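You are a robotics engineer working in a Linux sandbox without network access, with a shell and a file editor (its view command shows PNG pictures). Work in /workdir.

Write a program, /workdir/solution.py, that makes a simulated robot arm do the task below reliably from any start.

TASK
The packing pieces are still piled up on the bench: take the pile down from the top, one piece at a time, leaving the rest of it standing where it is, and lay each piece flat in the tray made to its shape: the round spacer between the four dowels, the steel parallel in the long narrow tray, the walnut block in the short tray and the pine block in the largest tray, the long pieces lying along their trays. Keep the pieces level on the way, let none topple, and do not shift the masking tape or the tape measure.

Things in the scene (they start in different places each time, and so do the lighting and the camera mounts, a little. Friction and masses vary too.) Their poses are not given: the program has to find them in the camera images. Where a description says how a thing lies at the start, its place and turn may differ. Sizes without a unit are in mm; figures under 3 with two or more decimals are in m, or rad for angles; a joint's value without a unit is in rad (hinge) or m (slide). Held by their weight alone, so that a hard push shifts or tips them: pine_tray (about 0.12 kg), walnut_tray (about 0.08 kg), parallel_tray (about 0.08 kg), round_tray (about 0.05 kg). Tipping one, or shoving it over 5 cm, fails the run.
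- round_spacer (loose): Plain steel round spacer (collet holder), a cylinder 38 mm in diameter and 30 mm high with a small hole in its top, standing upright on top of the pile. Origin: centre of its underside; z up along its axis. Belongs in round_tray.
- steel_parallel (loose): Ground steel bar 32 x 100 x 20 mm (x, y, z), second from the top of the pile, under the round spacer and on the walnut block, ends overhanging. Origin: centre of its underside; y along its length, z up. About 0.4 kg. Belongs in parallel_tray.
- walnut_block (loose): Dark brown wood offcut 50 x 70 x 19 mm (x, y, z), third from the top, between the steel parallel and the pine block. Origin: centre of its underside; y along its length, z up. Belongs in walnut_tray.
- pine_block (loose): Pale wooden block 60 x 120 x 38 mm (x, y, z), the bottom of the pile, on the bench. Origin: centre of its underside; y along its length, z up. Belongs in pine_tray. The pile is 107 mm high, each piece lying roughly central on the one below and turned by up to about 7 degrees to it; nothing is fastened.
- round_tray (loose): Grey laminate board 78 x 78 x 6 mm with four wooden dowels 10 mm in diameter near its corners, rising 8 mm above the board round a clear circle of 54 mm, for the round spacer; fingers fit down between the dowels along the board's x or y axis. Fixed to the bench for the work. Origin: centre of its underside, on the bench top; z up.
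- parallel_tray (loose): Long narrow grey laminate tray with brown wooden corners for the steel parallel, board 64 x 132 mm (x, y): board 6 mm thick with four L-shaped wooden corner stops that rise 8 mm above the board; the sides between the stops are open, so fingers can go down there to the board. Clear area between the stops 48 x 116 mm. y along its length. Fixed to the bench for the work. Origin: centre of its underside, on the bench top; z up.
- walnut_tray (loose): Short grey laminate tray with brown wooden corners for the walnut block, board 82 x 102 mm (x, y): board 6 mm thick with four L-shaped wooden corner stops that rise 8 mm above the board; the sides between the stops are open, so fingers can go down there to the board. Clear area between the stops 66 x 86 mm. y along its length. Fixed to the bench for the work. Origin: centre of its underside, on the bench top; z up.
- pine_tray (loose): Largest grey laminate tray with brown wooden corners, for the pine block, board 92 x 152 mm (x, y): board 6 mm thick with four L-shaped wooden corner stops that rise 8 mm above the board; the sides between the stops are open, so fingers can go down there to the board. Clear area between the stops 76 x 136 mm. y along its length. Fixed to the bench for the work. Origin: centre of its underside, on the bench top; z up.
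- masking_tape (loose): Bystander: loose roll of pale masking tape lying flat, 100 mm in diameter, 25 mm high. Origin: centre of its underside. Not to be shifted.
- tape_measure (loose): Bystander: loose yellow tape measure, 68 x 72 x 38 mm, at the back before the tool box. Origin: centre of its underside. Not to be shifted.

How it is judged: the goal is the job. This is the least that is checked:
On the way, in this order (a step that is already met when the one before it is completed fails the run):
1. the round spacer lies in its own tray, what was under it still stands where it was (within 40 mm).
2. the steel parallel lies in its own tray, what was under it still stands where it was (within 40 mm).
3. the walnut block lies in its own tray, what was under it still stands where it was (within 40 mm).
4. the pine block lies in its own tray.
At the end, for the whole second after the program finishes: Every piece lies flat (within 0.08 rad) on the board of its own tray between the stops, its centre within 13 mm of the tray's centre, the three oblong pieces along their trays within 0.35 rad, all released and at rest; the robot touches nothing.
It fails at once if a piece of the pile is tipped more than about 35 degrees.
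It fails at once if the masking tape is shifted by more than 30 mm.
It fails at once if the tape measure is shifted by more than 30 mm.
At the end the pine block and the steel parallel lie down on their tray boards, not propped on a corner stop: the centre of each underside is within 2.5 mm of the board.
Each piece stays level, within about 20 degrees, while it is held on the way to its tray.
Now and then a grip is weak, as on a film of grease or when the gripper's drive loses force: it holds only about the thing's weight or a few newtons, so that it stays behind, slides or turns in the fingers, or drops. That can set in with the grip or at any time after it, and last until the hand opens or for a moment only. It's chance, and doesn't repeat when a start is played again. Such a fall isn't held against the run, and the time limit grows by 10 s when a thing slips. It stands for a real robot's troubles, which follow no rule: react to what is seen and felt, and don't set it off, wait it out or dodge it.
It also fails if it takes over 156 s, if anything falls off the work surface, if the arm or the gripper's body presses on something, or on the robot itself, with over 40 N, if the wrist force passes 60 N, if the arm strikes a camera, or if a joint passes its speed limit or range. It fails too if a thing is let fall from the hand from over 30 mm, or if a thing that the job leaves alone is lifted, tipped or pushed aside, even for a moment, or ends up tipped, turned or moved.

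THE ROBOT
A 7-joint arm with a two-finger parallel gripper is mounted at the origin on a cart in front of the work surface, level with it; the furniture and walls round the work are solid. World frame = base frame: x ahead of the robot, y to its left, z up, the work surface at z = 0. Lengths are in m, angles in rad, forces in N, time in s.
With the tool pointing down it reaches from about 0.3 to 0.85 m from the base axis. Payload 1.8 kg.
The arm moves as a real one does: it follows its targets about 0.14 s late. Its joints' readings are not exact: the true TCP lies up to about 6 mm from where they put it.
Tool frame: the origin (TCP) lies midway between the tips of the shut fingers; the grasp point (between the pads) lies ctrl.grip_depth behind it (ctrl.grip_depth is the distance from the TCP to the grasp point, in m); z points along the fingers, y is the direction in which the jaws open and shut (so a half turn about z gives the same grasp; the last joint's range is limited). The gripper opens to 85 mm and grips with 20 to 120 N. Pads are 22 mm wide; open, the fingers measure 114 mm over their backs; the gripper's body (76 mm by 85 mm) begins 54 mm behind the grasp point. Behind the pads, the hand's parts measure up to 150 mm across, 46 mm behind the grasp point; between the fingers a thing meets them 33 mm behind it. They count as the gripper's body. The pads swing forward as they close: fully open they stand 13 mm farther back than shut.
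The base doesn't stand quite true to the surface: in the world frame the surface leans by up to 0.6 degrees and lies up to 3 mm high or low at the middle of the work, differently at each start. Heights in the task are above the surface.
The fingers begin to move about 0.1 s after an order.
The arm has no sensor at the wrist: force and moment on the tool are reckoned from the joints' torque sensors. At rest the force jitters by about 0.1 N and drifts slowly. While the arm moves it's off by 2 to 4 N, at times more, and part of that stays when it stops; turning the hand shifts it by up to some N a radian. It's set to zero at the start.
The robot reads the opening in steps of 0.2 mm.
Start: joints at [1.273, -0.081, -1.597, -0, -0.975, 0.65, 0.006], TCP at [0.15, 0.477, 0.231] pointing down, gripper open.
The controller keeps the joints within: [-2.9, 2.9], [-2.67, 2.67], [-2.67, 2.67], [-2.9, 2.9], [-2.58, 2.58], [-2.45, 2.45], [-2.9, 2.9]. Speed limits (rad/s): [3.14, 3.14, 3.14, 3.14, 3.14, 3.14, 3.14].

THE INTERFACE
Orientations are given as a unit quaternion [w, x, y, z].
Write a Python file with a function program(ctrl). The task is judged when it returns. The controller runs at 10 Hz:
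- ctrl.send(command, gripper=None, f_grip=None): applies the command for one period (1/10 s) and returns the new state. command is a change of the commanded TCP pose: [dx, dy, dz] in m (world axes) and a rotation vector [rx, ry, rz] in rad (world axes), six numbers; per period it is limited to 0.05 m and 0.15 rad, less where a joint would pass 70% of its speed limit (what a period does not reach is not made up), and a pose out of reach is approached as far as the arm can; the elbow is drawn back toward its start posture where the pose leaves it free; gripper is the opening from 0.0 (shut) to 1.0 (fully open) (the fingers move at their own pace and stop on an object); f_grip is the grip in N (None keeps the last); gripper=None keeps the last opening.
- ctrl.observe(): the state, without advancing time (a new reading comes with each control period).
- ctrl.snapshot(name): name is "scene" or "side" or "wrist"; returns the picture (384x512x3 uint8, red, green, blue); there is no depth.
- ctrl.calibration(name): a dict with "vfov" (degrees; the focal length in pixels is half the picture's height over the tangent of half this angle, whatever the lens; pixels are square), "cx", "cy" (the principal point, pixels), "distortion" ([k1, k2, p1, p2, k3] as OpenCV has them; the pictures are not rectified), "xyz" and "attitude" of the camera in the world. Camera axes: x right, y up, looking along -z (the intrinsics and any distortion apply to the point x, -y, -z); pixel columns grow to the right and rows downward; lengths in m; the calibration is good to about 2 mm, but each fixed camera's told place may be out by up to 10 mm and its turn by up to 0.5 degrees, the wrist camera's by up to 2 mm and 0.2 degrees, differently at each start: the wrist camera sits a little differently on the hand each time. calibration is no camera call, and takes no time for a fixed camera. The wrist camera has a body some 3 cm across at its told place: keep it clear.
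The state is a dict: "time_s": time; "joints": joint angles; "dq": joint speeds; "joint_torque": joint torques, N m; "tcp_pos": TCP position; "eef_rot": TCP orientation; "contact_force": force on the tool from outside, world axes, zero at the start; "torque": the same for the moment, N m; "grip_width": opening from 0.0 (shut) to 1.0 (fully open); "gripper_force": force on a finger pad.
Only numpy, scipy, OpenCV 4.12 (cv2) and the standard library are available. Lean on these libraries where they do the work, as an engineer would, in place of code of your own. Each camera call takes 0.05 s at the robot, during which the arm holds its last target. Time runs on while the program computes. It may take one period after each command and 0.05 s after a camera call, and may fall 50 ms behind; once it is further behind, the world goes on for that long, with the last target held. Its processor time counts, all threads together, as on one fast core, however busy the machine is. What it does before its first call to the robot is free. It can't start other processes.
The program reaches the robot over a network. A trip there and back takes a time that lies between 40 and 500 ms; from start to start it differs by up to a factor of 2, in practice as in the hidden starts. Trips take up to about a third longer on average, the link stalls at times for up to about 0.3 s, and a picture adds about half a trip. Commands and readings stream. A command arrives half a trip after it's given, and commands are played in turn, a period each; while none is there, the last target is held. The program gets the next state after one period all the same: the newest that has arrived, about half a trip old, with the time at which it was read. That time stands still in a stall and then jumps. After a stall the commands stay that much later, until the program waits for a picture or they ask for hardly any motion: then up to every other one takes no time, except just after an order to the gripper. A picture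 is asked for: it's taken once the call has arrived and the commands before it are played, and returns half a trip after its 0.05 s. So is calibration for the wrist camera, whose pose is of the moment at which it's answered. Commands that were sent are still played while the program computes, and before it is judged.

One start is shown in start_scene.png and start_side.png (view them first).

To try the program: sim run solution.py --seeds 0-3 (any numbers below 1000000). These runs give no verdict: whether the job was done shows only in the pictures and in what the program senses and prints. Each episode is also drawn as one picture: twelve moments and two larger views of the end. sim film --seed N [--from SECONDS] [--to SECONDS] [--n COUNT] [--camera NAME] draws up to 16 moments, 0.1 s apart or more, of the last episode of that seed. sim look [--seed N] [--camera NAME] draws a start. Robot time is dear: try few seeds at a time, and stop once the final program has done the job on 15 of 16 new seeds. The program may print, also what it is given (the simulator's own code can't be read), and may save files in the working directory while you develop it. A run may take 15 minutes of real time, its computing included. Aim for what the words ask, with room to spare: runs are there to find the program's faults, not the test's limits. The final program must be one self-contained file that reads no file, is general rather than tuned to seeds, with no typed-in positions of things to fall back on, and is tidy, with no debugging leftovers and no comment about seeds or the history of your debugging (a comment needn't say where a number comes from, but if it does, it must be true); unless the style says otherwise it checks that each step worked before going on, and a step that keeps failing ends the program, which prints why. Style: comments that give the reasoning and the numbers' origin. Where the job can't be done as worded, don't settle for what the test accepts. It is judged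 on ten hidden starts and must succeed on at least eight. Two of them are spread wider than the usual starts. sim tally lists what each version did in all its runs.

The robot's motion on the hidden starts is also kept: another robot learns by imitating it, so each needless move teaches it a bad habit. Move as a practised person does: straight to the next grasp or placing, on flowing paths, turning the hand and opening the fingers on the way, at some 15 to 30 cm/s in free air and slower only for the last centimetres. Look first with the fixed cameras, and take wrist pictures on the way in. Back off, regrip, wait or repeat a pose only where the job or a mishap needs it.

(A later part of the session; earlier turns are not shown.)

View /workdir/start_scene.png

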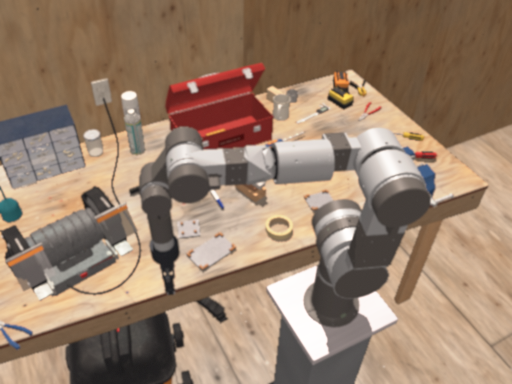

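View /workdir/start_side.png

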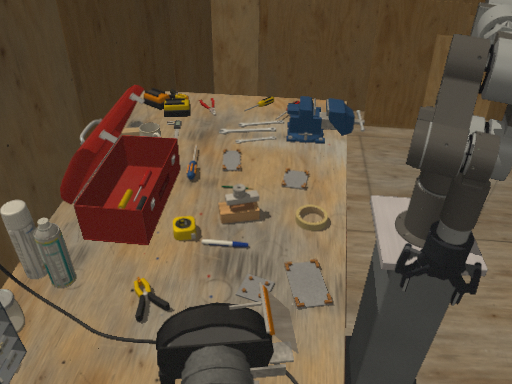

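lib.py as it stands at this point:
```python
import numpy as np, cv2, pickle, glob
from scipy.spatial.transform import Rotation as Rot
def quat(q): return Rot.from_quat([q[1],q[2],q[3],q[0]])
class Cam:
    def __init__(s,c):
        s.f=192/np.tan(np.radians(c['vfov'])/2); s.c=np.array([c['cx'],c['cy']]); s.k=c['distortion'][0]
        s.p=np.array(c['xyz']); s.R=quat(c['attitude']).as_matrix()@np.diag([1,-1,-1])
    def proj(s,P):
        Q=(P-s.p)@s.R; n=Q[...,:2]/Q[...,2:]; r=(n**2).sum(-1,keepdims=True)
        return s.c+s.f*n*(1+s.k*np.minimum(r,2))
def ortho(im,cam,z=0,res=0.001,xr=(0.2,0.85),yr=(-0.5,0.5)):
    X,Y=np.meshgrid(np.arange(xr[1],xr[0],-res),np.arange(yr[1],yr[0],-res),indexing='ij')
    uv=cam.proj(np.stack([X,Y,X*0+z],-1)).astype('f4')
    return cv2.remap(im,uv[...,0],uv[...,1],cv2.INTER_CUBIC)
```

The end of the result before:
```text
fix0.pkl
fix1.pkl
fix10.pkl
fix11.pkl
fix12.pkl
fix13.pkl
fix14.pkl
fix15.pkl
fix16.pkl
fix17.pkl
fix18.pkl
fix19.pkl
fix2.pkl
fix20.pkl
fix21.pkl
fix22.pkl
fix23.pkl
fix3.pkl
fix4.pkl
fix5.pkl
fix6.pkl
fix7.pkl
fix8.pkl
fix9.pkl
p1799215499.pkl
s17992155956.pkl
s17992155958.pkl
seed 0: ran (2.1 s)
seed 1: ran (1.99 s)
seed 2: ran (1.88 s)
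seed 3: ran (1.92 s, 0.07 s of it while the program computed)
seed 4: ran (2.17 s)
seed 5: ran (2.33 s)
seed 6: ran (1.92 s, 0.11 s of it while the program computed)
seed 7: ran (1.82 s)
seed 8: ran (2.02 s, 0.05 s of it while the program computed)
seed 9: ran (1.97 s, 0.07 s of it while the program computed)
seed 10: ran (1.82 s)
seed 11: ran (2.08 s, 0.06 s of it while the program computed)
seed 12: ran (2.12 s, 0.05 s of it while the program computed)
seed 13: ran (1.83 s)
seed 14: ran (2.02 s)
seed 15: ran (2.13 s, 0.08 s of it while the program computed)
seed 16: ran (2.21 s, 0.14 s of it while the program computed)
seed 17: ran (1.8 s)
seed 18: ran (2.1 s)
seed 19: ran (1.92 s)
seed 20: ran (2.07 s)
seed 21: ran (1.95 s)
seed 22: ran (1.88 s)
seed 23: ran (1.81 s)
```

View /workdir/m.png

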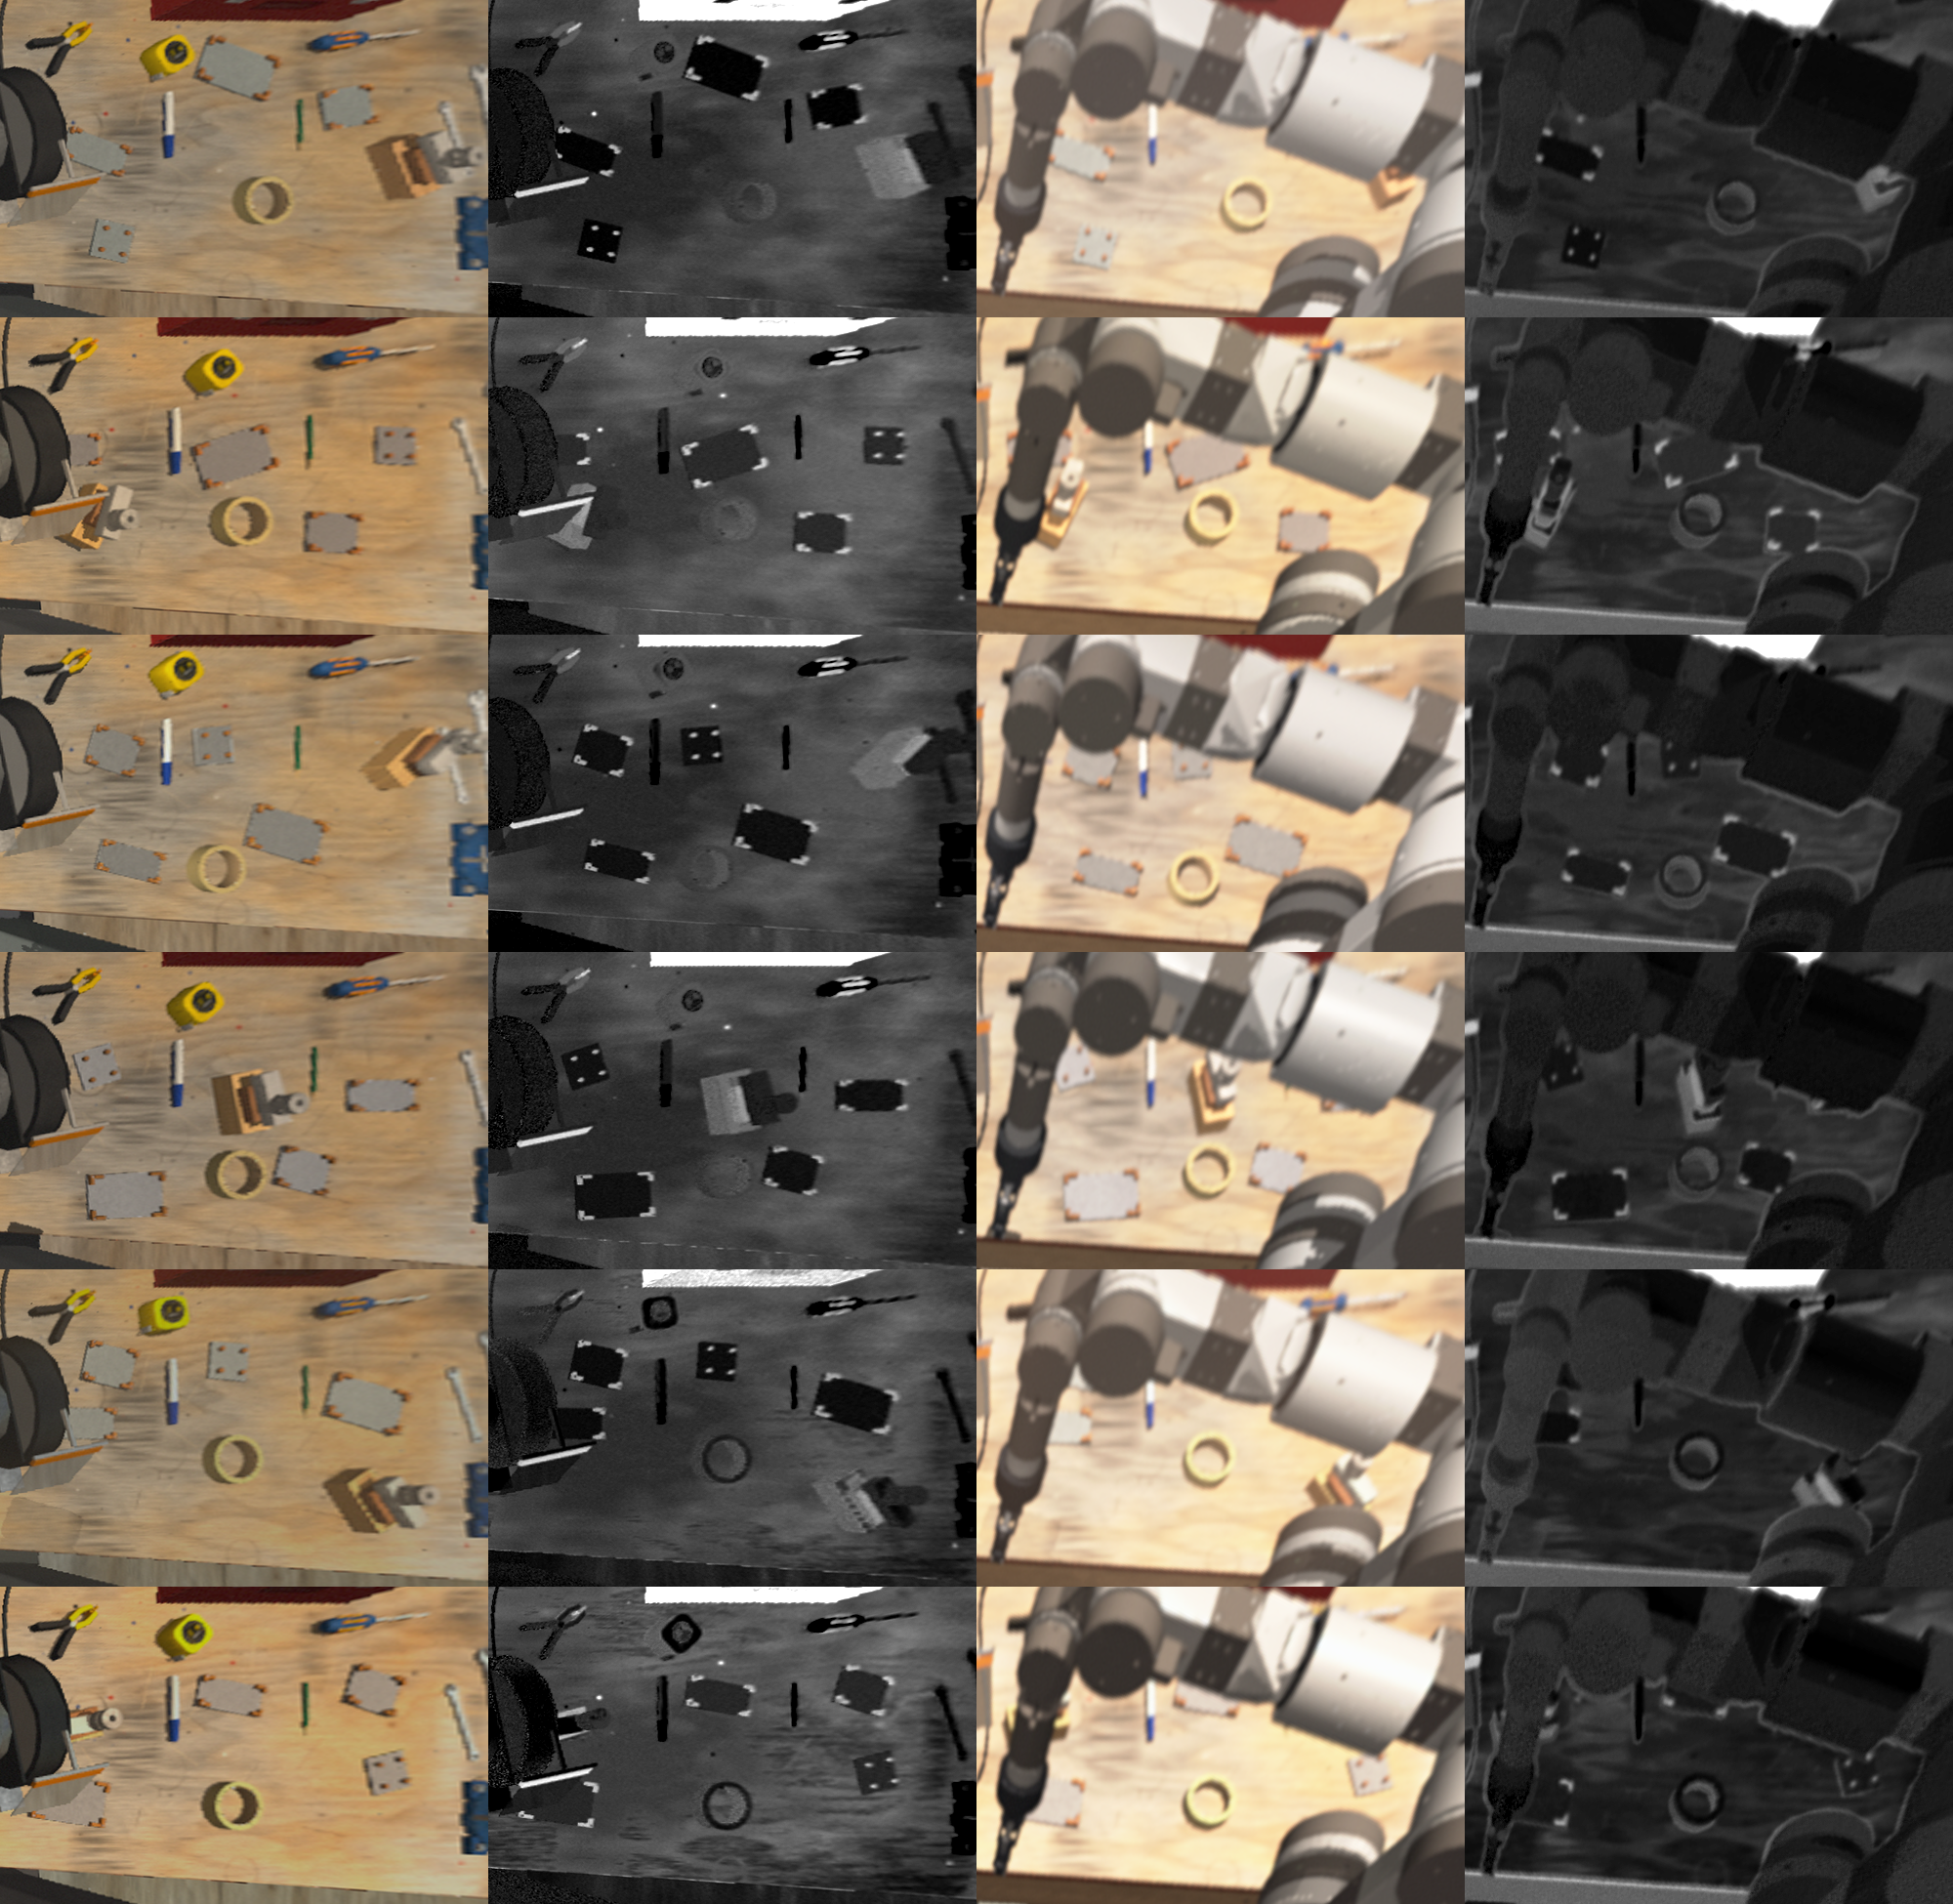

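```bash
cd /workdir; python3 -c "
from lib import *
d=pickle.load(open('data/s17992155956.pkl','rb')); e=pickle.load(open('data/s17992155958.pkl','rb'))
r=[];q=[]
for D,i,x,y,z in [(d,5,.57,0.02,.014),(d,4,.41,-.19,.014),(d,3,.585,-.31,.014),(e,0,.545,.295,.014),(d,0,.43,.32,.077),(e,2,.50,-.30,.077)]:
    o=ortho(D['w'][i][0],Cam(D['w'][i][1]),z,0.0004,(x-.1,x+.1),(y-.1,y+.1))[:500,:500]
    L=np.log(cv2.GaussianBlur(o.astype('f4'),(0,0),2).clip(0)+4); w2=L[...,0]-L[...,1]
    r.append(cv2.convertScaleAbs(o,alpha=1.4)); q.append(np.dstack([np.clip(w2*300+30,0,255)]*3).astype('u1'))
cv2.imwrite('m.png',np.vstack([np.hstack(r[:3]),np.hstack(r[3:]),np.hstack(q[3:])])[...,::-1])
"
```

View /workdir/m.png

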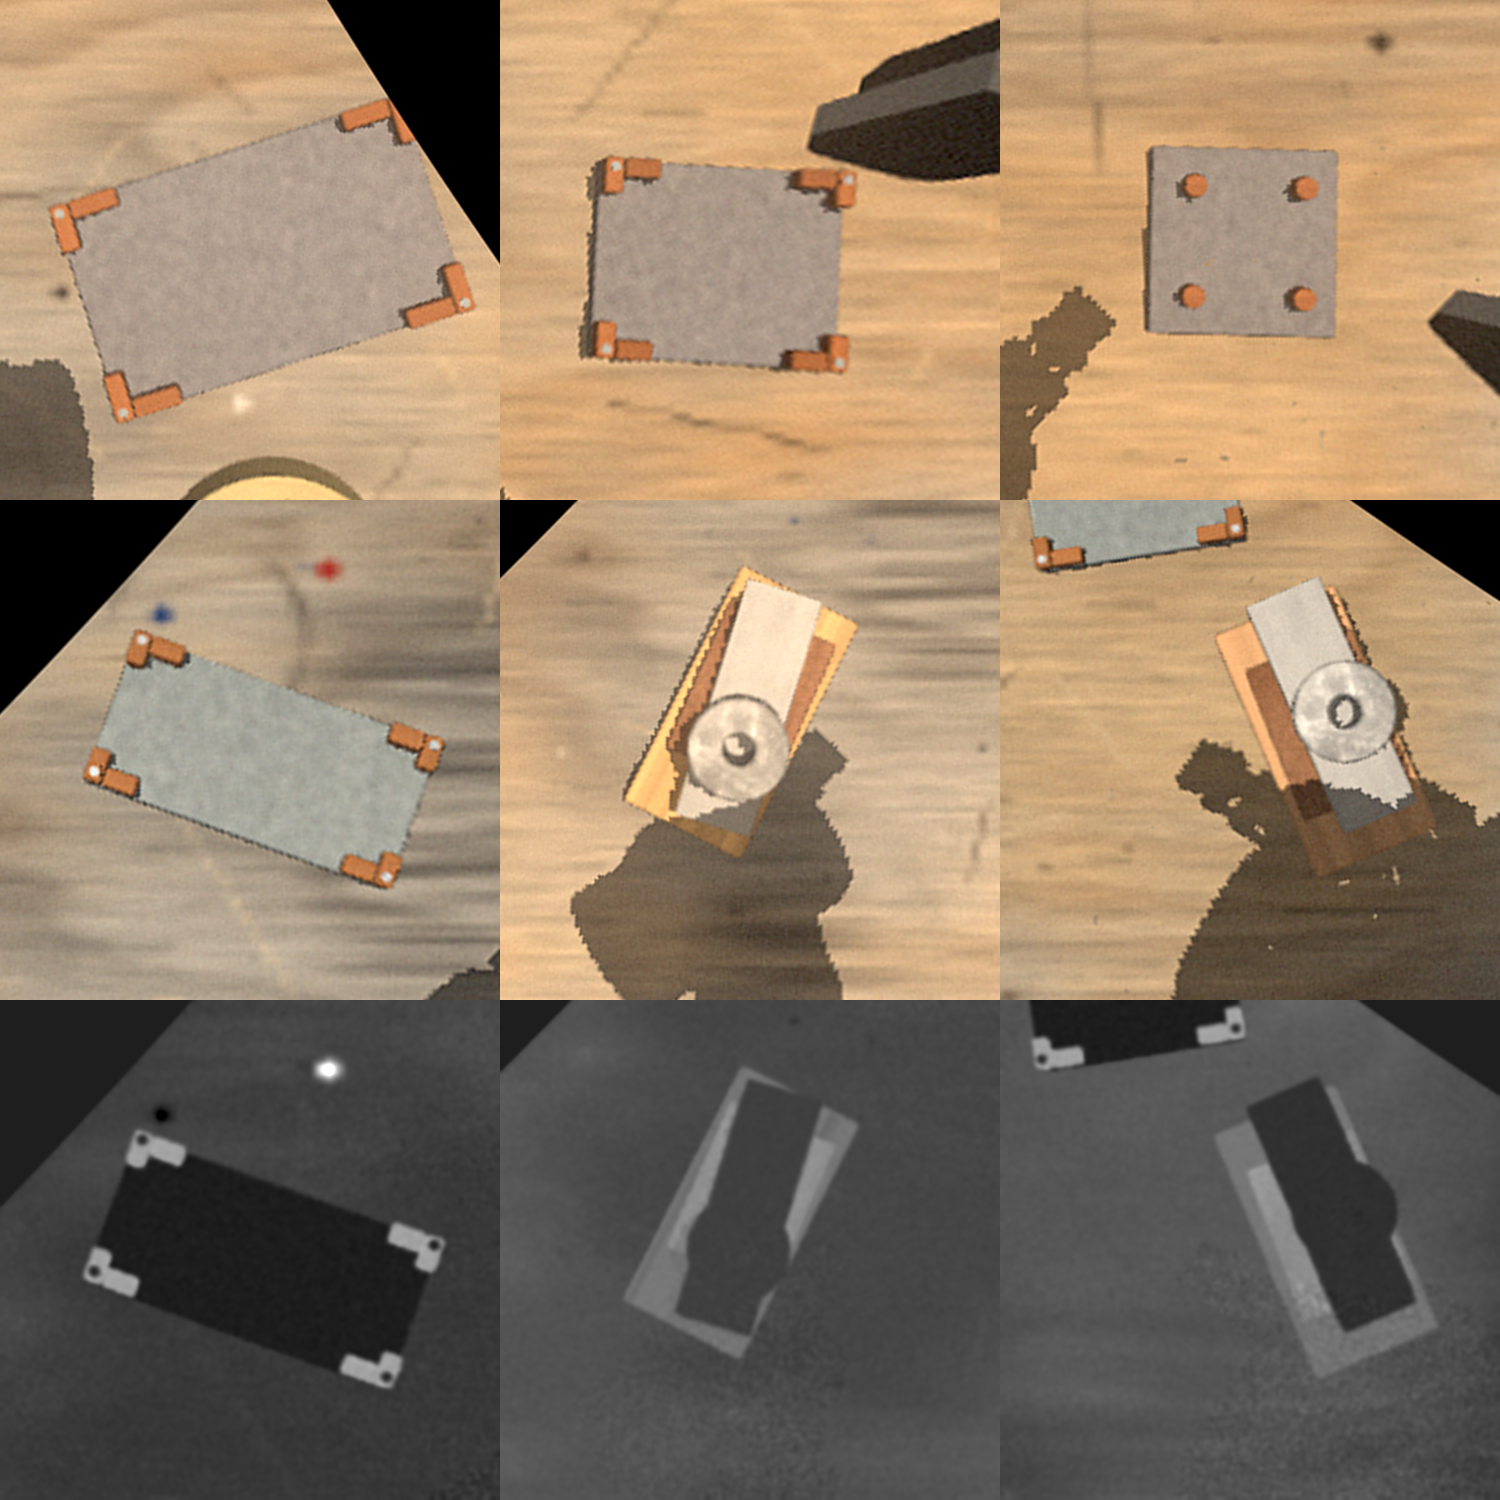

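```bash
cd /workdir; cat > see.py <<'E'
"""Take the pile of packing pieces down from the top and lay each piece in its tray.

The side camera gives the rough layout. One wrist picture above each grasp and each tray gives
the exact place relative to the hand, so the errors of the joint readings and of the fixed
camera drop out. Things are found by fitting their stated shapes to the picture's redness,
log(red / green), which shadows and shading leave almost unchanged.

Poses are 4 x 4 matrices. A thing's frame has its origin in the middle of its underside, x along
its length and z up. The hand frame is the tool frame turned over, so that its z is up too.
"""
from dataclasses import dataclass, field

import cv2
import numpy as np
from scipy.ndimage import gaussian_filter1d
from scipy.spatial.transform import Rotation

cv2.setNumThreads(1)  # all threads' processor time counts, so more of them gain nothing

# ---------------------------------------------------------------------------- shapes

# Length, width and height from the task, in the order in which the pile is taken down.
PIECES = {"round spacer": (0.038, 0.038, 0.030), "steel parallel": (0.100, 0.032, 0.020),
          "walnut block": (0.070, 0.050, 0.019), "pine block": (0.120, 0.060, 0.038)}
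SPACER = "round spacer"
# Board length and width from the task; then how far a corner stop reaches along the long and
# the short side, measured in wrist pictures.
TRAYS = {"round spacer": (0.078, 0.078, 0, 0), "steel parallel": (0.132, 0.064, 0.023, 0.014),
         "walnut block": (0.102, 0.082, 0.024, 0.015), "pine block": (0.152, 0.092, 0.028, 0.020)}
BOARD, STOP = 0.006, 0.008  # board thickness; height and thickness of a stop (task)
# Redness relative to the bench, read off wrist pictures. The light's colour shifts all alike.
REDNESS = {"board": -0.15, "stop": 0.35, "round spacer": -0.10, "steel parallel": -0.10,
           "walnut block": 0.22, "pine block": 0.11}
FLIP = np.diag([1.0, -1.0, -1.0, 1.0])  # half a turn about x


def pose(x=0.0, y=0.0, z=0.0, yaw=0.0):
    return small_move([x, y, z, 0, 0, yaw])


def small_move(six):
    """The pose made of a shift and a rotation vector."""
    m = np.eye(4)
    m[:3, :3], m[:3, 3] = cv2.Rodrigues(np.array(six[3:], float))[0], six[:3]
    return m


def as_six(m):
    return np.r_[m[:3, 3], Rotation.from_matrix(m[:3, :3]).as_rotvec()]


def from_quaternion(xyz, wxyz):
    return small_move([*xyz, *Rotation.from_quat(np.roll(wxyz, -1)).as_rotvec()])


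def apply(m, points):
    return points @ m[:3, :3].T + m[:3, 3]


def yaw_of(m):
    return np.arctan2(m[1, 0], m[0, 0])


def wrap(angle, period=2 * np.pi):
    return (angle + period / 2) % period - period / 2


def box(xs, ys, zs):
    return np.array([(x, y, z) for x in xs for y in ys for z in zs])


def cylinder(x, y, radius, zs, sides):
    angles = np.linspace(0, 2 * np.pi, sides, endpoint=False)
    return np.array([(x + radius * np.cos(a), y + radius * np.sin(a), z) for a in angles for z in zs])


@dataclass(eq=False)
class Body:
    """Convex parts (corner points, redness), listed from the bottom up, and where they are."""
    parts: list
    pose: np.ndarray = field(default_factory=pose)
    symmetry: float = np.pi  # the turn after which it looks the same; 0 for a round thing

    @property
    def xy(self):
        return self.pose[:2, 3]


def make_piece(name):
    length, width, height = PIECES[name]
    if name == SPACER:
        return Body([(cylinder(0, 0, width / 2, (0, height), 24), REDNESS[name])], symmetry=0)
    return Body([(box((-length / 2, length / 2), (-width / 2, width / 2), (0, height)), REDNESS[name])])


def make_tray(name):
    length, width, along, across = TRAYS[name]
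    x, y, zs = length / 2, width / 2, (BOARD, BOARD + STOP)
    if name == SPACER:
        d = (0.027 + 0.005) / np.sqrt(2)  # 10 mm dowels round a clear circle of 54 mm
        corner = [cylinder(d, d, 0.005, zs, 10)]
    else:
        corner = [box((x - along, x), (y - STOP, y), zs), box((x - STOP, x), (y - across, y), zs)]
    stops = [(part * (sx, sy, 1), REDNESS["stop"]) for sx in (-1, 1) for sy in (-1, 1) for part in corner]
    return Body([(box((-x, x), (-y, y), (0, BOARD)), REDNESS["board"])] + stops,
                symmetry=np.pi / 2 if name == SPACER else np.pi)


def height_in_pile(name):
    names = list(PIECES)
    return sum(PIECES[below][2] for below in names[names.index(name) + 1:])


def make_pile():
    """The whole pile as one body, squarely stacked: near enough for a first search."""
    return Body([(points + (0, 0, height_in_pile(name)), redness)
                 for name in reversed(PIECES) for points, redness in make_piece(name).parts])


def tip_retreat(width):
    """How far the fingertips stand behind the TCP. They swing on a link; its length and offset
    are chosen to give the task's 13 mm at full opening."""
    return 0.0572 - np.sqrt(0.0575 ** 2 - (width / 2 - 0.0055) ** 2)


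def hand_outline(width):
    """Boxes, in the hand frame, that generously cover what the wrist camera sees of the hand."""
    tip, y = tip_retreat(width), width / 2
    boxes = [box((-0.04, 0.04), (-0.045, 0.045), (0.068, 0.09))]
    for s in (-1, 1):
        boxes += [box((-0.013, 0.013), (s * (y - 0.002), s * (y + 0.018)), (tip - 0.002, tip + 0.04)),
                  box((-0.021, 0.021), (s * (y - 0.008), s * (y + 0.04)), (tip + 0.035, tip + 0.07))]
    return boxes


# ---------------------------------------------------------------------------- pictures

def fill_hull(canvas, pixels, value):
    hull = cv2.convexHull(np.round(pixels * 16).astype(np.int32))
    cv2.fillConvexPoly(canvas, hull, value, shift=4)


def sample(image, pixels):
    pixels = pixels.astype(np.float32)
    return cv2.remap(image, pixels[..., 0], pixels[..., 1], cv2.INTER_LINEAR, borderMode=cv2.BORDER_REPLICATE)


class View:
    """A rectified picture, as redness and log brightness, with the pose it was taken from."""

    def __init__(self, picture, calibration, camera_pose, hidden=()):
        rows, columns = picture.shape[:2]
        self.focal = rows / 2 / np.tan(np.radians(calibration["vfov"]) / 2)
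        self.centre = np.array([calibration["cx"], calibration["cy"]])
        lens = np.array([[self.focal, 0, self.centre[0]], [0, self.focal, self.centre[1]], [0, 0, 1]])
        picture = cv2.undistort(picture, lens, np.asarray(calibration["distortion"], float))
        self.eye = camera_pose[:3, 3]
        self.from_world = np.linalg.inv(camera_pose @ FLIP)
        # The blur and the offset of 3 grey levels keep the noise in deep shadow from blowing up.
        logs = cv2.log(cv2.GaussianBlur(picture.astype(np.float32), (0, 0), 0.6) + 3)
        self.redness = logs[..., 0] - logs[..., 1]
        self.brightness = np.ascontiguousarray(logs[..., 1])
        self.clear = np.zeros((rows, columns), np.uint8)
        self.clear[3:-3, 3:-3] = 1
        for points in hidden:
            fill_hull(self.clear, self.project(points), 0)

    def project(self, points):
        q = apply(self.from_world, points)
        return self.centre + self.focal * q[..., :2] / np.maximum(q[..., 2:], 0.01)

    def paint(self, bodies):
        """Number each pixel by the part seen there, 0 for the bench. The cameras look down, so
        painting the bodies from the bottom up puts the right one in front."""
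        labels, colours = np.zeros(self.clear.shape, np.uint8), [0.0]
        for body in bodies:
            for points, redness in body.parts:
                fill_hull(labels, self.project(apply(body.pose, points)), len(colours))
                colours.append(redness)
        return labels, np.array(colours)

    def from_above(self, low, high, step, z, covered=()):
        """The redness on the plane at height z, relative to the bench; 0 where it isn't seen."""
        xs, ys = (np.arange(a, b + step, step) for a, b in zip(low, high))
        pixels = self.project(np.stack([*np.meshgrid(xs, ys), np.full((len(ys), len(xs)), z)], -1))
        seen = sample(self.clear * (self.paint(covered)[0] == 0), pixels) > 0
        flat = sample(self.redness, pixels)
        flat -= np.median(flat[seen]) if seen.any() else 0
        # The clipping keeps the red tool box and blue handles from outweighing everything else.
        return np.where(seen, np.clip(flat, -0.25, 0.45), 0).astype(np.float32)


def search(view, body, low, high, yaws, step, z=0.0, covered=()):
    """Slide the body's expected look over the view from above, with its origin between the
    corners low and high. Returns the best distinct matches as (correlation, pose)."""
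    low, high = np.asarray(low), np.asarray(high)
    middle = np.r_[(low + high) / 2, z]
    top = max(points[:, 2].max() for points, _ in body.parts)
    plane = z + min(top, 0.04) / 2
    eye = view.eye - middle

    def flatten(points, yaw):  # where the points appear on the plane, in steps from the origin
        p = apply(pose(yaw=yaw), points)
        return (eye[:2] + (p - eye)[:, :2] * (eye[2] + z - plane) / (eye[2] - p[:, 2:])) / step

    outlines = [[flatten(points, yaw) for points, _ in body.parts] for yaw in yaws]
    rim = round(0.012 / step)  # a strip of bench round the body belongs to its look
    corners = np.vstack([part for parts in outlines for part in parts])
    first, last = np.floor(corners.min(0)) - rim - 1, np.ceil(corners.max(0)) + rim + 1
    size = (last - first + 1).astype(int)[::-1]
    flat = view.from_above(low + first * step, high + last * step, step, plane, covered)
    squares = flat * flat
    scores = []
    for parts in outlines:
        # Drawn three times finer and averaged down, as the stops are only a few steps wide.
        fine, mask = np.zeros(size * 3, np.float32), np.zeros(size, np.uint8)
        for outline, (_, redness) in zip(parts, body.parts):
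            fill_hull(fine, (outline - first) * 3 + 1, redness)
            fill_hull(mask, outline - first, 1)
        mask = cv2.dilate(mask, np.ones((3, 3)), iterations=rim).astype(np.float32)
        look = cv2.GaussianBlur(cv2.resize(fine, size[::-1], interpolation=cv2.INTER_AREA), (0, 0), 0.6)
        count = mask.sum()
        look = (look - look.sum() / count) * mask
        product, total, energy = (cv2.matchTemplate(a, b, cv2.TM_CCORR)
                                  for a, b in ((flat, look), (flat, mask), (squares, mask)))
        # The floor on the variance keeps faint wood grain of the right shape from matching.
        power = (look * look).sum()
        scores.append(product / np.sqrt(power * np.maximum(energy - total ** 2 / count, 0.5 * power)))
    best, which = np.max(scores, 0), np.argmax(scores, 0)
    peaks = np.argwhere(best == cv2.dilate(best, np.ones((3, 3)), iterations=3 * rim))
    peaks = sorted(peaks, key=lambda p: -best[tuple(p)])[:4]
    return [(best[r, c], pose(low[0] + c * step, low[1] + r * step, z, yaws[which[r, c]])) for r, c in peaks]


def all_yaws(body):
    return np.arange(0, body.symmetry or 0.1, np.radians(10))


def visible_edges(view, scene, bodies):
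    """For each body, points on its visible outline (body frame), their outward normals in the
    picture, and the step in redness to expect from outside to inside."""
    labels, colours = view.paint(scene)
    labels[view.clear == 0] = 255
    edges, label = {}, 0
    for body in scene:
        found = []
        for corners, redness in body.parts:
            label += 1
            if body not in bodies:
                continue
            pixels = view.project(apply(body.pose, corners))
            hull = cv2.convexHull(pixels.astype(np.float32), returnPoints=False)[:, 0]
            after = np.roll(hull, -1)
            sides = pixels[after] - pixels[hull]
            lengths = np.linalg.norm(sides, axis=1) + 1e-9
            reach = np.r_[0, np.cumsum(lengths)]
            along = np.linspace(0, reach[-1], int(np.clip(reach[-1] / 3, 4, 300)), endpoint=False) + 0.5
            side = np.minimum(np.searchsorted(reach, along) - 1, len(hull) - 1)
            share = ((along - reach[side]) / lengths[side])[:, None]
            points = corners[hull[side]] * (1 - share) + corners[after[side]] * share
            normals = (sides[:, ::-1] * (1, -1) / lengths[:, None])[side]
            spots = view.project(apply(body.pose, points))
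            probes = np.round(spots[:, None] + normals[:, None] * np.array([[-2], [2]])).astype(int)
            inside, outside = labels[probes[..., 1].clip(0, labels.shape[0] - 1),
                                     probes[..., 0].clip(0, labels.shape[1] - 1)].T
            keep = (inside == label) & (outside < label)
            contrast = redness - colours[np.where(keep, outside, 0)]
            keep &= (contrast != 0) | (len(body.parts) == 1)  # no edge where a stop's two arms join
            found.append(np.c_[points, normals, contrast][keep])
        if found:
            edges[body] = np.split(np.vstack(found), (3, 5), axis=1)
    return edges


def edge_strength(view, spots, normals, contrast, half):
    """How much the picture looks like the expected edge at the spots, from -1 to 1.5. Brightness
    counts less than redness, because shadows have edges too."""
    inner, outer = spots - half * normals, spots + half * normals
    red = (sample(view.redness, inner) - sample(view.redness, outer)) * np.sign(contrast)
    bright = np.abs(sample(view.brightness, inner) - sample(view.brightness, outer))
    return red / (np.abs(red) + 0.08) + 0.5 * bright / (bright + 0.3)


def grid_fit(view, scene, body, spans, steps):
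    """Move the body to the best pose on a grid; spans and steps are shifts and turns in its frame."""
    points, normals, contrast = visible_edges(view, scene, [body])[body]
    if len(points) < 10:
        return
    thin = slice(None, None, len(points) // 80 + 1)
    points, normals, contrast = points[thin], normals[thin], contrast[thin]
    axes = [np.arange(-round(span / step), round(span / step) + 1) * step for span, step in zip(spans, steps)]
    shifts, turns = box(*axes[:3]), box(*axes[3:])
    scores = []
    for turn in turns:
        moved = apply(small_move([0, 0, 0, *turn]), points) + shifts[:, None]
        spots = view.project(apply(body.pose, moved))
        scores.append(edge_strength(view, spots, normals, contrast.T, 2.5).mean(1))
    turn, shift = np.unravel_index(np.argmax(scores), np.shape(scores))
    body.pose = body.pose @ small_move([*shifts[shift], *turns[turn]])


def fine_fit(view, scene, freedom, common_height=1e-5):
    """Pull the outlines onto the nearest edges by robust Gauss-Newton steps. freedom gives each
    body's six prior deviations, common_height that of a height shared by all of them. Returns for
    each body the share of its visible outline that lies on an edge."""
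    bodies = list(freedom)
    start = [body.pose for body in bodies]
    prior = 1 / np.r_[np.ravel([freedom[body] for body in bodies]), common_height].clip(1e-5) ** 2
    state, support = np.zeros(len(prior)), {}
    for reach in (6, 4, 3, 2.5, 2):  # pixels
        offsets = np.arange(-reach, reach + 0.1, 0.5)
        normal_matrix, gradient = np.diag(prior), -prior * state
        edges = visible_edges(view, scene, bodies)
        for i, body in enumerate(bodies):
            points, normals, contrast = edges[body]
            support[body] = 0.0
            if len(points) < 10:
                continue
            to_camera = view.from_world @ body.pose
            q = apply(to_camera, points)
            spots = view.project(apply(body.pose, points))[:, None] + offsets[:, None] * normals[:, None]
            strength = edge_strength(view, spots, normals[:, None], contrast, 1.0)
            peak = strength.max(1)
            crest = np.exp((strength - peak[:, None]) / 0.04)
            miss = crest @ offsets / crest.sum(1)
            support[body] = np.mean((peak > 0.3) & (np.abs(miss) < 1.3))
            # Neighbouring points share their errors, so eight of them count as one measurement.
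            weight = (peak - 0.15).clip(0, 0.5) / (1 + (3 * miss / reach) ** 2) / 8 / 0.5 ** 2
            slope = np.c_[normals, -(normals * q[:, :2]).sum(1) / q[:, 2]] * view.focal / q[:, 2:]
            slope = slope @ to_camera[:3, :3]
            jacobian = np.zeros((len(points), len(state)))
            jacobian[:, 6 * i:6 * i + 6] = np.c_[slope, np.cross(points, slope)]
            jacobian[:, -1] = slope[:, 2]
            normal_matrix += (jacobian.T * weight) @ jacobian
            gradient += (jacobian.T * weight) @ miss
        state += np.linalg.solve(normal_matrix, gradient)
        for i, body in enumerate(bodies):
            body.pose = pose(z=state[-1]) @ start[i] @ small_move(state[6 * i:6 * i + 6])
    return support
E
cat > t1.py <<'E'
from see import *
import pickle,time
def draw(pic,view,cal,bodies,s=2):
    K=np.array([[view.focal,0,view.centre[0]],[0,view.focal,view.centre[1]],[0,0,1]])
    im=cv2.resize(cv2.undistort(pic,K,cal['distortion']),None,fx=s,fy=s,interpolation=cv2.INTER_CUBIC)
    for b,(p,n,c) in visible_edges(view,bodies,bodies).items():
        for u in view.project(apply(b.pose,p)): cv2.circle(im,tuple(np.round((u+.5)*s-.5).astype(int).tolist()),0,(0,255,0),-1)
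    return im
if __name__=='__main__':
  ims=[]
  for s in range(24):
    pic,c=pickle.load(open(f'data/fix{s}.pkl','rb'))['side']
    t=time.process_time()
    v=View(pic,c,from_quaternion(c['xyz'],c['attitude'])); bs=[];out=''
    for n in TRAYS:
        b=make_tray(n); r=search(v,b,(.27,-.42),(.78,.42),all_yaws(b),.004); b.pose=r[0][1]; bs.append(b)
        out+=f' {n[:4]} {r[0][0]:.2f}/{r[1][0]:.2f} ({b.xy[0]:.2f},{b.xy[1]:.2f})'
    t1=time.process_time()
    b=make_pile(); r=[]
    for x in (.27,.44,.61):
        for y in np.arange(-.42,.41,.21): r+=search(v,b,(x,y),(x+.17,y+.21),all_yaws(b),.005)
    r.sort(key=lambda a:-a[0]); b.pose=r[0][1]; r2=[a for a in r if np.linalg.norm(a[1][:2,3]-b.xy)>.08]
    print(s,out,f'pile {r[0][0]:.2f}/{r2[0][0]:.2f}',b.xy.round(2),round(t1-t,2),round(time.process_time()-t1,2))
    ims.append(draw(pic,v,c,bs+[b])[220:660,300:760])
  cv2.imwrite('m.png',np.vstack([np.hstack(ims[i:i+4]) for i in range(0,16,4)])[...,::-1])
E
python3 t1.py
```

View /workdir/m.png

```text
0  roun 0.77/0.39 (0.36,0.26) stee 0.73/0.60 (0.54,0.30) waln 0.87/0.58 (0.63,-0.22) pine 0.90/0.52 (0.71,0.01) pile 0.92/0.77 [ 0.52 -0.32] 2.25 1.77
1  roun 0.77/0.41 (0.59,-0.32) stee 0.53/0.39 (0.41,-0.19) waln 0.78/0.44 (0.41,-0.19) pine 0.75/0.41 (0.57,0.02) pile 0.77/0.71 [ 0.38 -0.4 ] 0.58 1.71
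2  roun 0.73/0.37 (0.63,0.06) stee 0.68/0.50 (0.39,0.23) waln 0.75/0.53 (0.61,0.26) pine 0.80/0.38 (0.44,-0.09) pile 0.91/0.77 [ 0.6  -0.32] 0.54 1.98
3  roun 0.66/0.40 (0.62,0.30) stee 0.82/0.56 (0.56,-0.29) waln 0.75/0.62 (0.40,-0.13) pine 0.69/0.49 (0.35,0.24) pile 0.92/0.78 [0.54 0.02] 0.54 1.79
4  roun 0.75/0.42 (0.67,0.02) stee 0.58/0.55 (0.66,0.28) waln 0.81/0.54 (0.66,0.27) pine 0.84/0.44 (0.57,-0.26) pile 0.88/0.78 [ 0.38 -0.23] 0.61 1.75
5  roun 0.58/0.47 (0.47,-0.31) stee 0.70/0.54 (0.63,0.02) waln 0.75/0.51 (0.64,-0.27) pine 0.54/0.44 (0.41,0.36) pile 0.78/0.57 [ 0.38 -0.39] 0.59 1.53
6  roun 0.74/0.39 (0.35,-0.24) stee 0.81/0.49 (0.71,0.01) waln 0.75/0.62 (0.43,0.26) pine 0.69/0.47 (0.57,0.28) pile 0.88/0.78 [ 0.5  -0.32] 0.64 1.69
7  roun 0.63/0.40 (0.62,-0.36) stee 0.66/0.46 (0.57,0.28) waln 0.61/0.39 (0.34,0.30) pine 0.64/0.45 (0.41,-0.30) pile 0.93/0.75 [0.66 0.03] 0.49 1.44
8  roun 0.74/0.41 (0.41,-0.31) stee 0.76/0.50 (0.51,-0.34) waln 0.65/0.58 (0.42,0.14) pine 0.46/0.45 (0.51,-0.32) pile 0.86/0.74 [0.6  0.02] 0.73 1.86
9  roun 0.67/0.38 (0.62,-0.23) stee 0.63/0.40 (0.48,-0.10) waln 0.60/0.45 (0.63,0.34) pine 0.39/0.36 (0.75,0.13) pile 0.87/0.80 [ 0.46 -0.25] 0.6 1.77
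10  roun 0.60/0.40 (0.65,0.32) stee 0.59/0.51 (0.42,0.23) waln 0.71/0.46 (0.62,-0.23) pine 0.72/0.41 (0.34,-0.25) pile 0.88/0.80 [ 0.6  -0.01] 0.72 1.95
11  roun 0.78/0.41 (0.66,0.04) stee 0.71/0.55 (0.59,0.26) waln 0.79/0.45 (0.39,-0.34) pine 0.73/0.45 (0.45,0.23) pile 0.95/0.76 [ 0.55 -0.24] 0.66 1.79
12  roun 0.74/0.41 (0.69,-0.26) stee 0.81/0.56 (0.41,0.24) waln 0.82/0.54 (0.63,0.26) pine 0.85/0.46 (0.64,0.01) pile 0.93/0.77 [ 0.51 -0.32] 0.56 1.48
13  roun 0.78/0.39 (0.35,-0.30) stee 0.83/0.50 (0.51,0.00) waln 0.79/0.52 (0.37,0.31) pine 0.50/0.42 (0.39,0.31) pile 0.94/0.77 [ 0.52 -0.28] 0.66 1.67
14  roun 0.60/0.40 (0.64,0.28) stee 0.69/0.54 (0.49,-0.31) waln 0.78/0.50 (0.66,-0.27) pine 0.59/0.44 (0.35,0.30) pile 0.86/0.78 [0.61 0.02] 0.68 1.95
15  roun 0.73/0.43 (0.55,-0.27) stee 0.79/0.50 (0.38,-0.20) waln 0.76/0.64 (0.56,0.30) pine 0.83/0.48 (0.38,0.20) pile 0.86/0.77 [ 0.61 -0.  ] 0.88 1.74
16  roun 0.74/0.44 (0.61,-0.27) stee 0.85/0.56 (0.33,-0.34) waln 0.88/0.61 (0.45,0.17) pine 0.81/0.48 (0.61,0.27) pile 0.87/0.77 [ 0.56 -0.04] 0.34 1.82
17  roun 0.75/0.41 (0.51,-0.28) stee 0.62/0.49 (0.33,-0.34) waln 0.69/0.49 (0.62,0.27) pine 0.77/0.42 (0.63,-0.04) pile 0.80/0.78 [0.41 0.27] 0.5 1.64
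18  roun 0.40/0.39 (0.50,0.00) stee 0.87/0.58 (0.50,-0.27) waln 0.78/0.68 (0.49,0.02) pine 0.85/0.50 (0.64,-0.28) pile 0.85/0.77 [0.6  0.25] 0.64 1.8
19  roun 0.70/0.40 (0.41,-0.18) stee 0.84/0.53 (0.55,-0.29) waln 0.84/0.66 (0.42,0.14) pine 0.50/0.40 (0.55,-0.28) pile 0.90/0.78 [0.66 0.02] 0.72 2.07
20  roun 0.72/0.39 (0.53,-0.33) stee 0.62/0.40 (0.49,0.25) waln 0.58/0.43 (0.61,0.32) pine 0.72/0.40 (0.59,0.01) pile 0.78/0.53 [ 0.38 -0.38] 0.72 1.85
21  roun 0.41/0.40 (0.43,0.16) stee 0.72/0.60 (0.43,0.20) waln 0.82/0.55 (0.62,-0.28) pine 0.85/0.49 (0.67,-0.02) pile 0.93/0.78 [ 0.48 -0.19] 0.62 1.82
22  roun 0.68/0.48 (0.60,-0.35) stee 0.62/0.51 (0.35,0.25) waln 0.72/0.41 (0.47,-0.30) pine 0.44/0.40 (0.75,0.14) pile 0.77/0.76 [0.61 0.02] 0.29 1.7
23  roun 0.82/0.42 (0.64,0.26) stee 0.80/0.61 (0.69,0.00) waln 0.90/0.59 (0.41,-0.15) pine 0.64/0.48 (0.37,0.30) pile 0.88/0.78 [ 0.55 -0.31] 0.59 1.81
```

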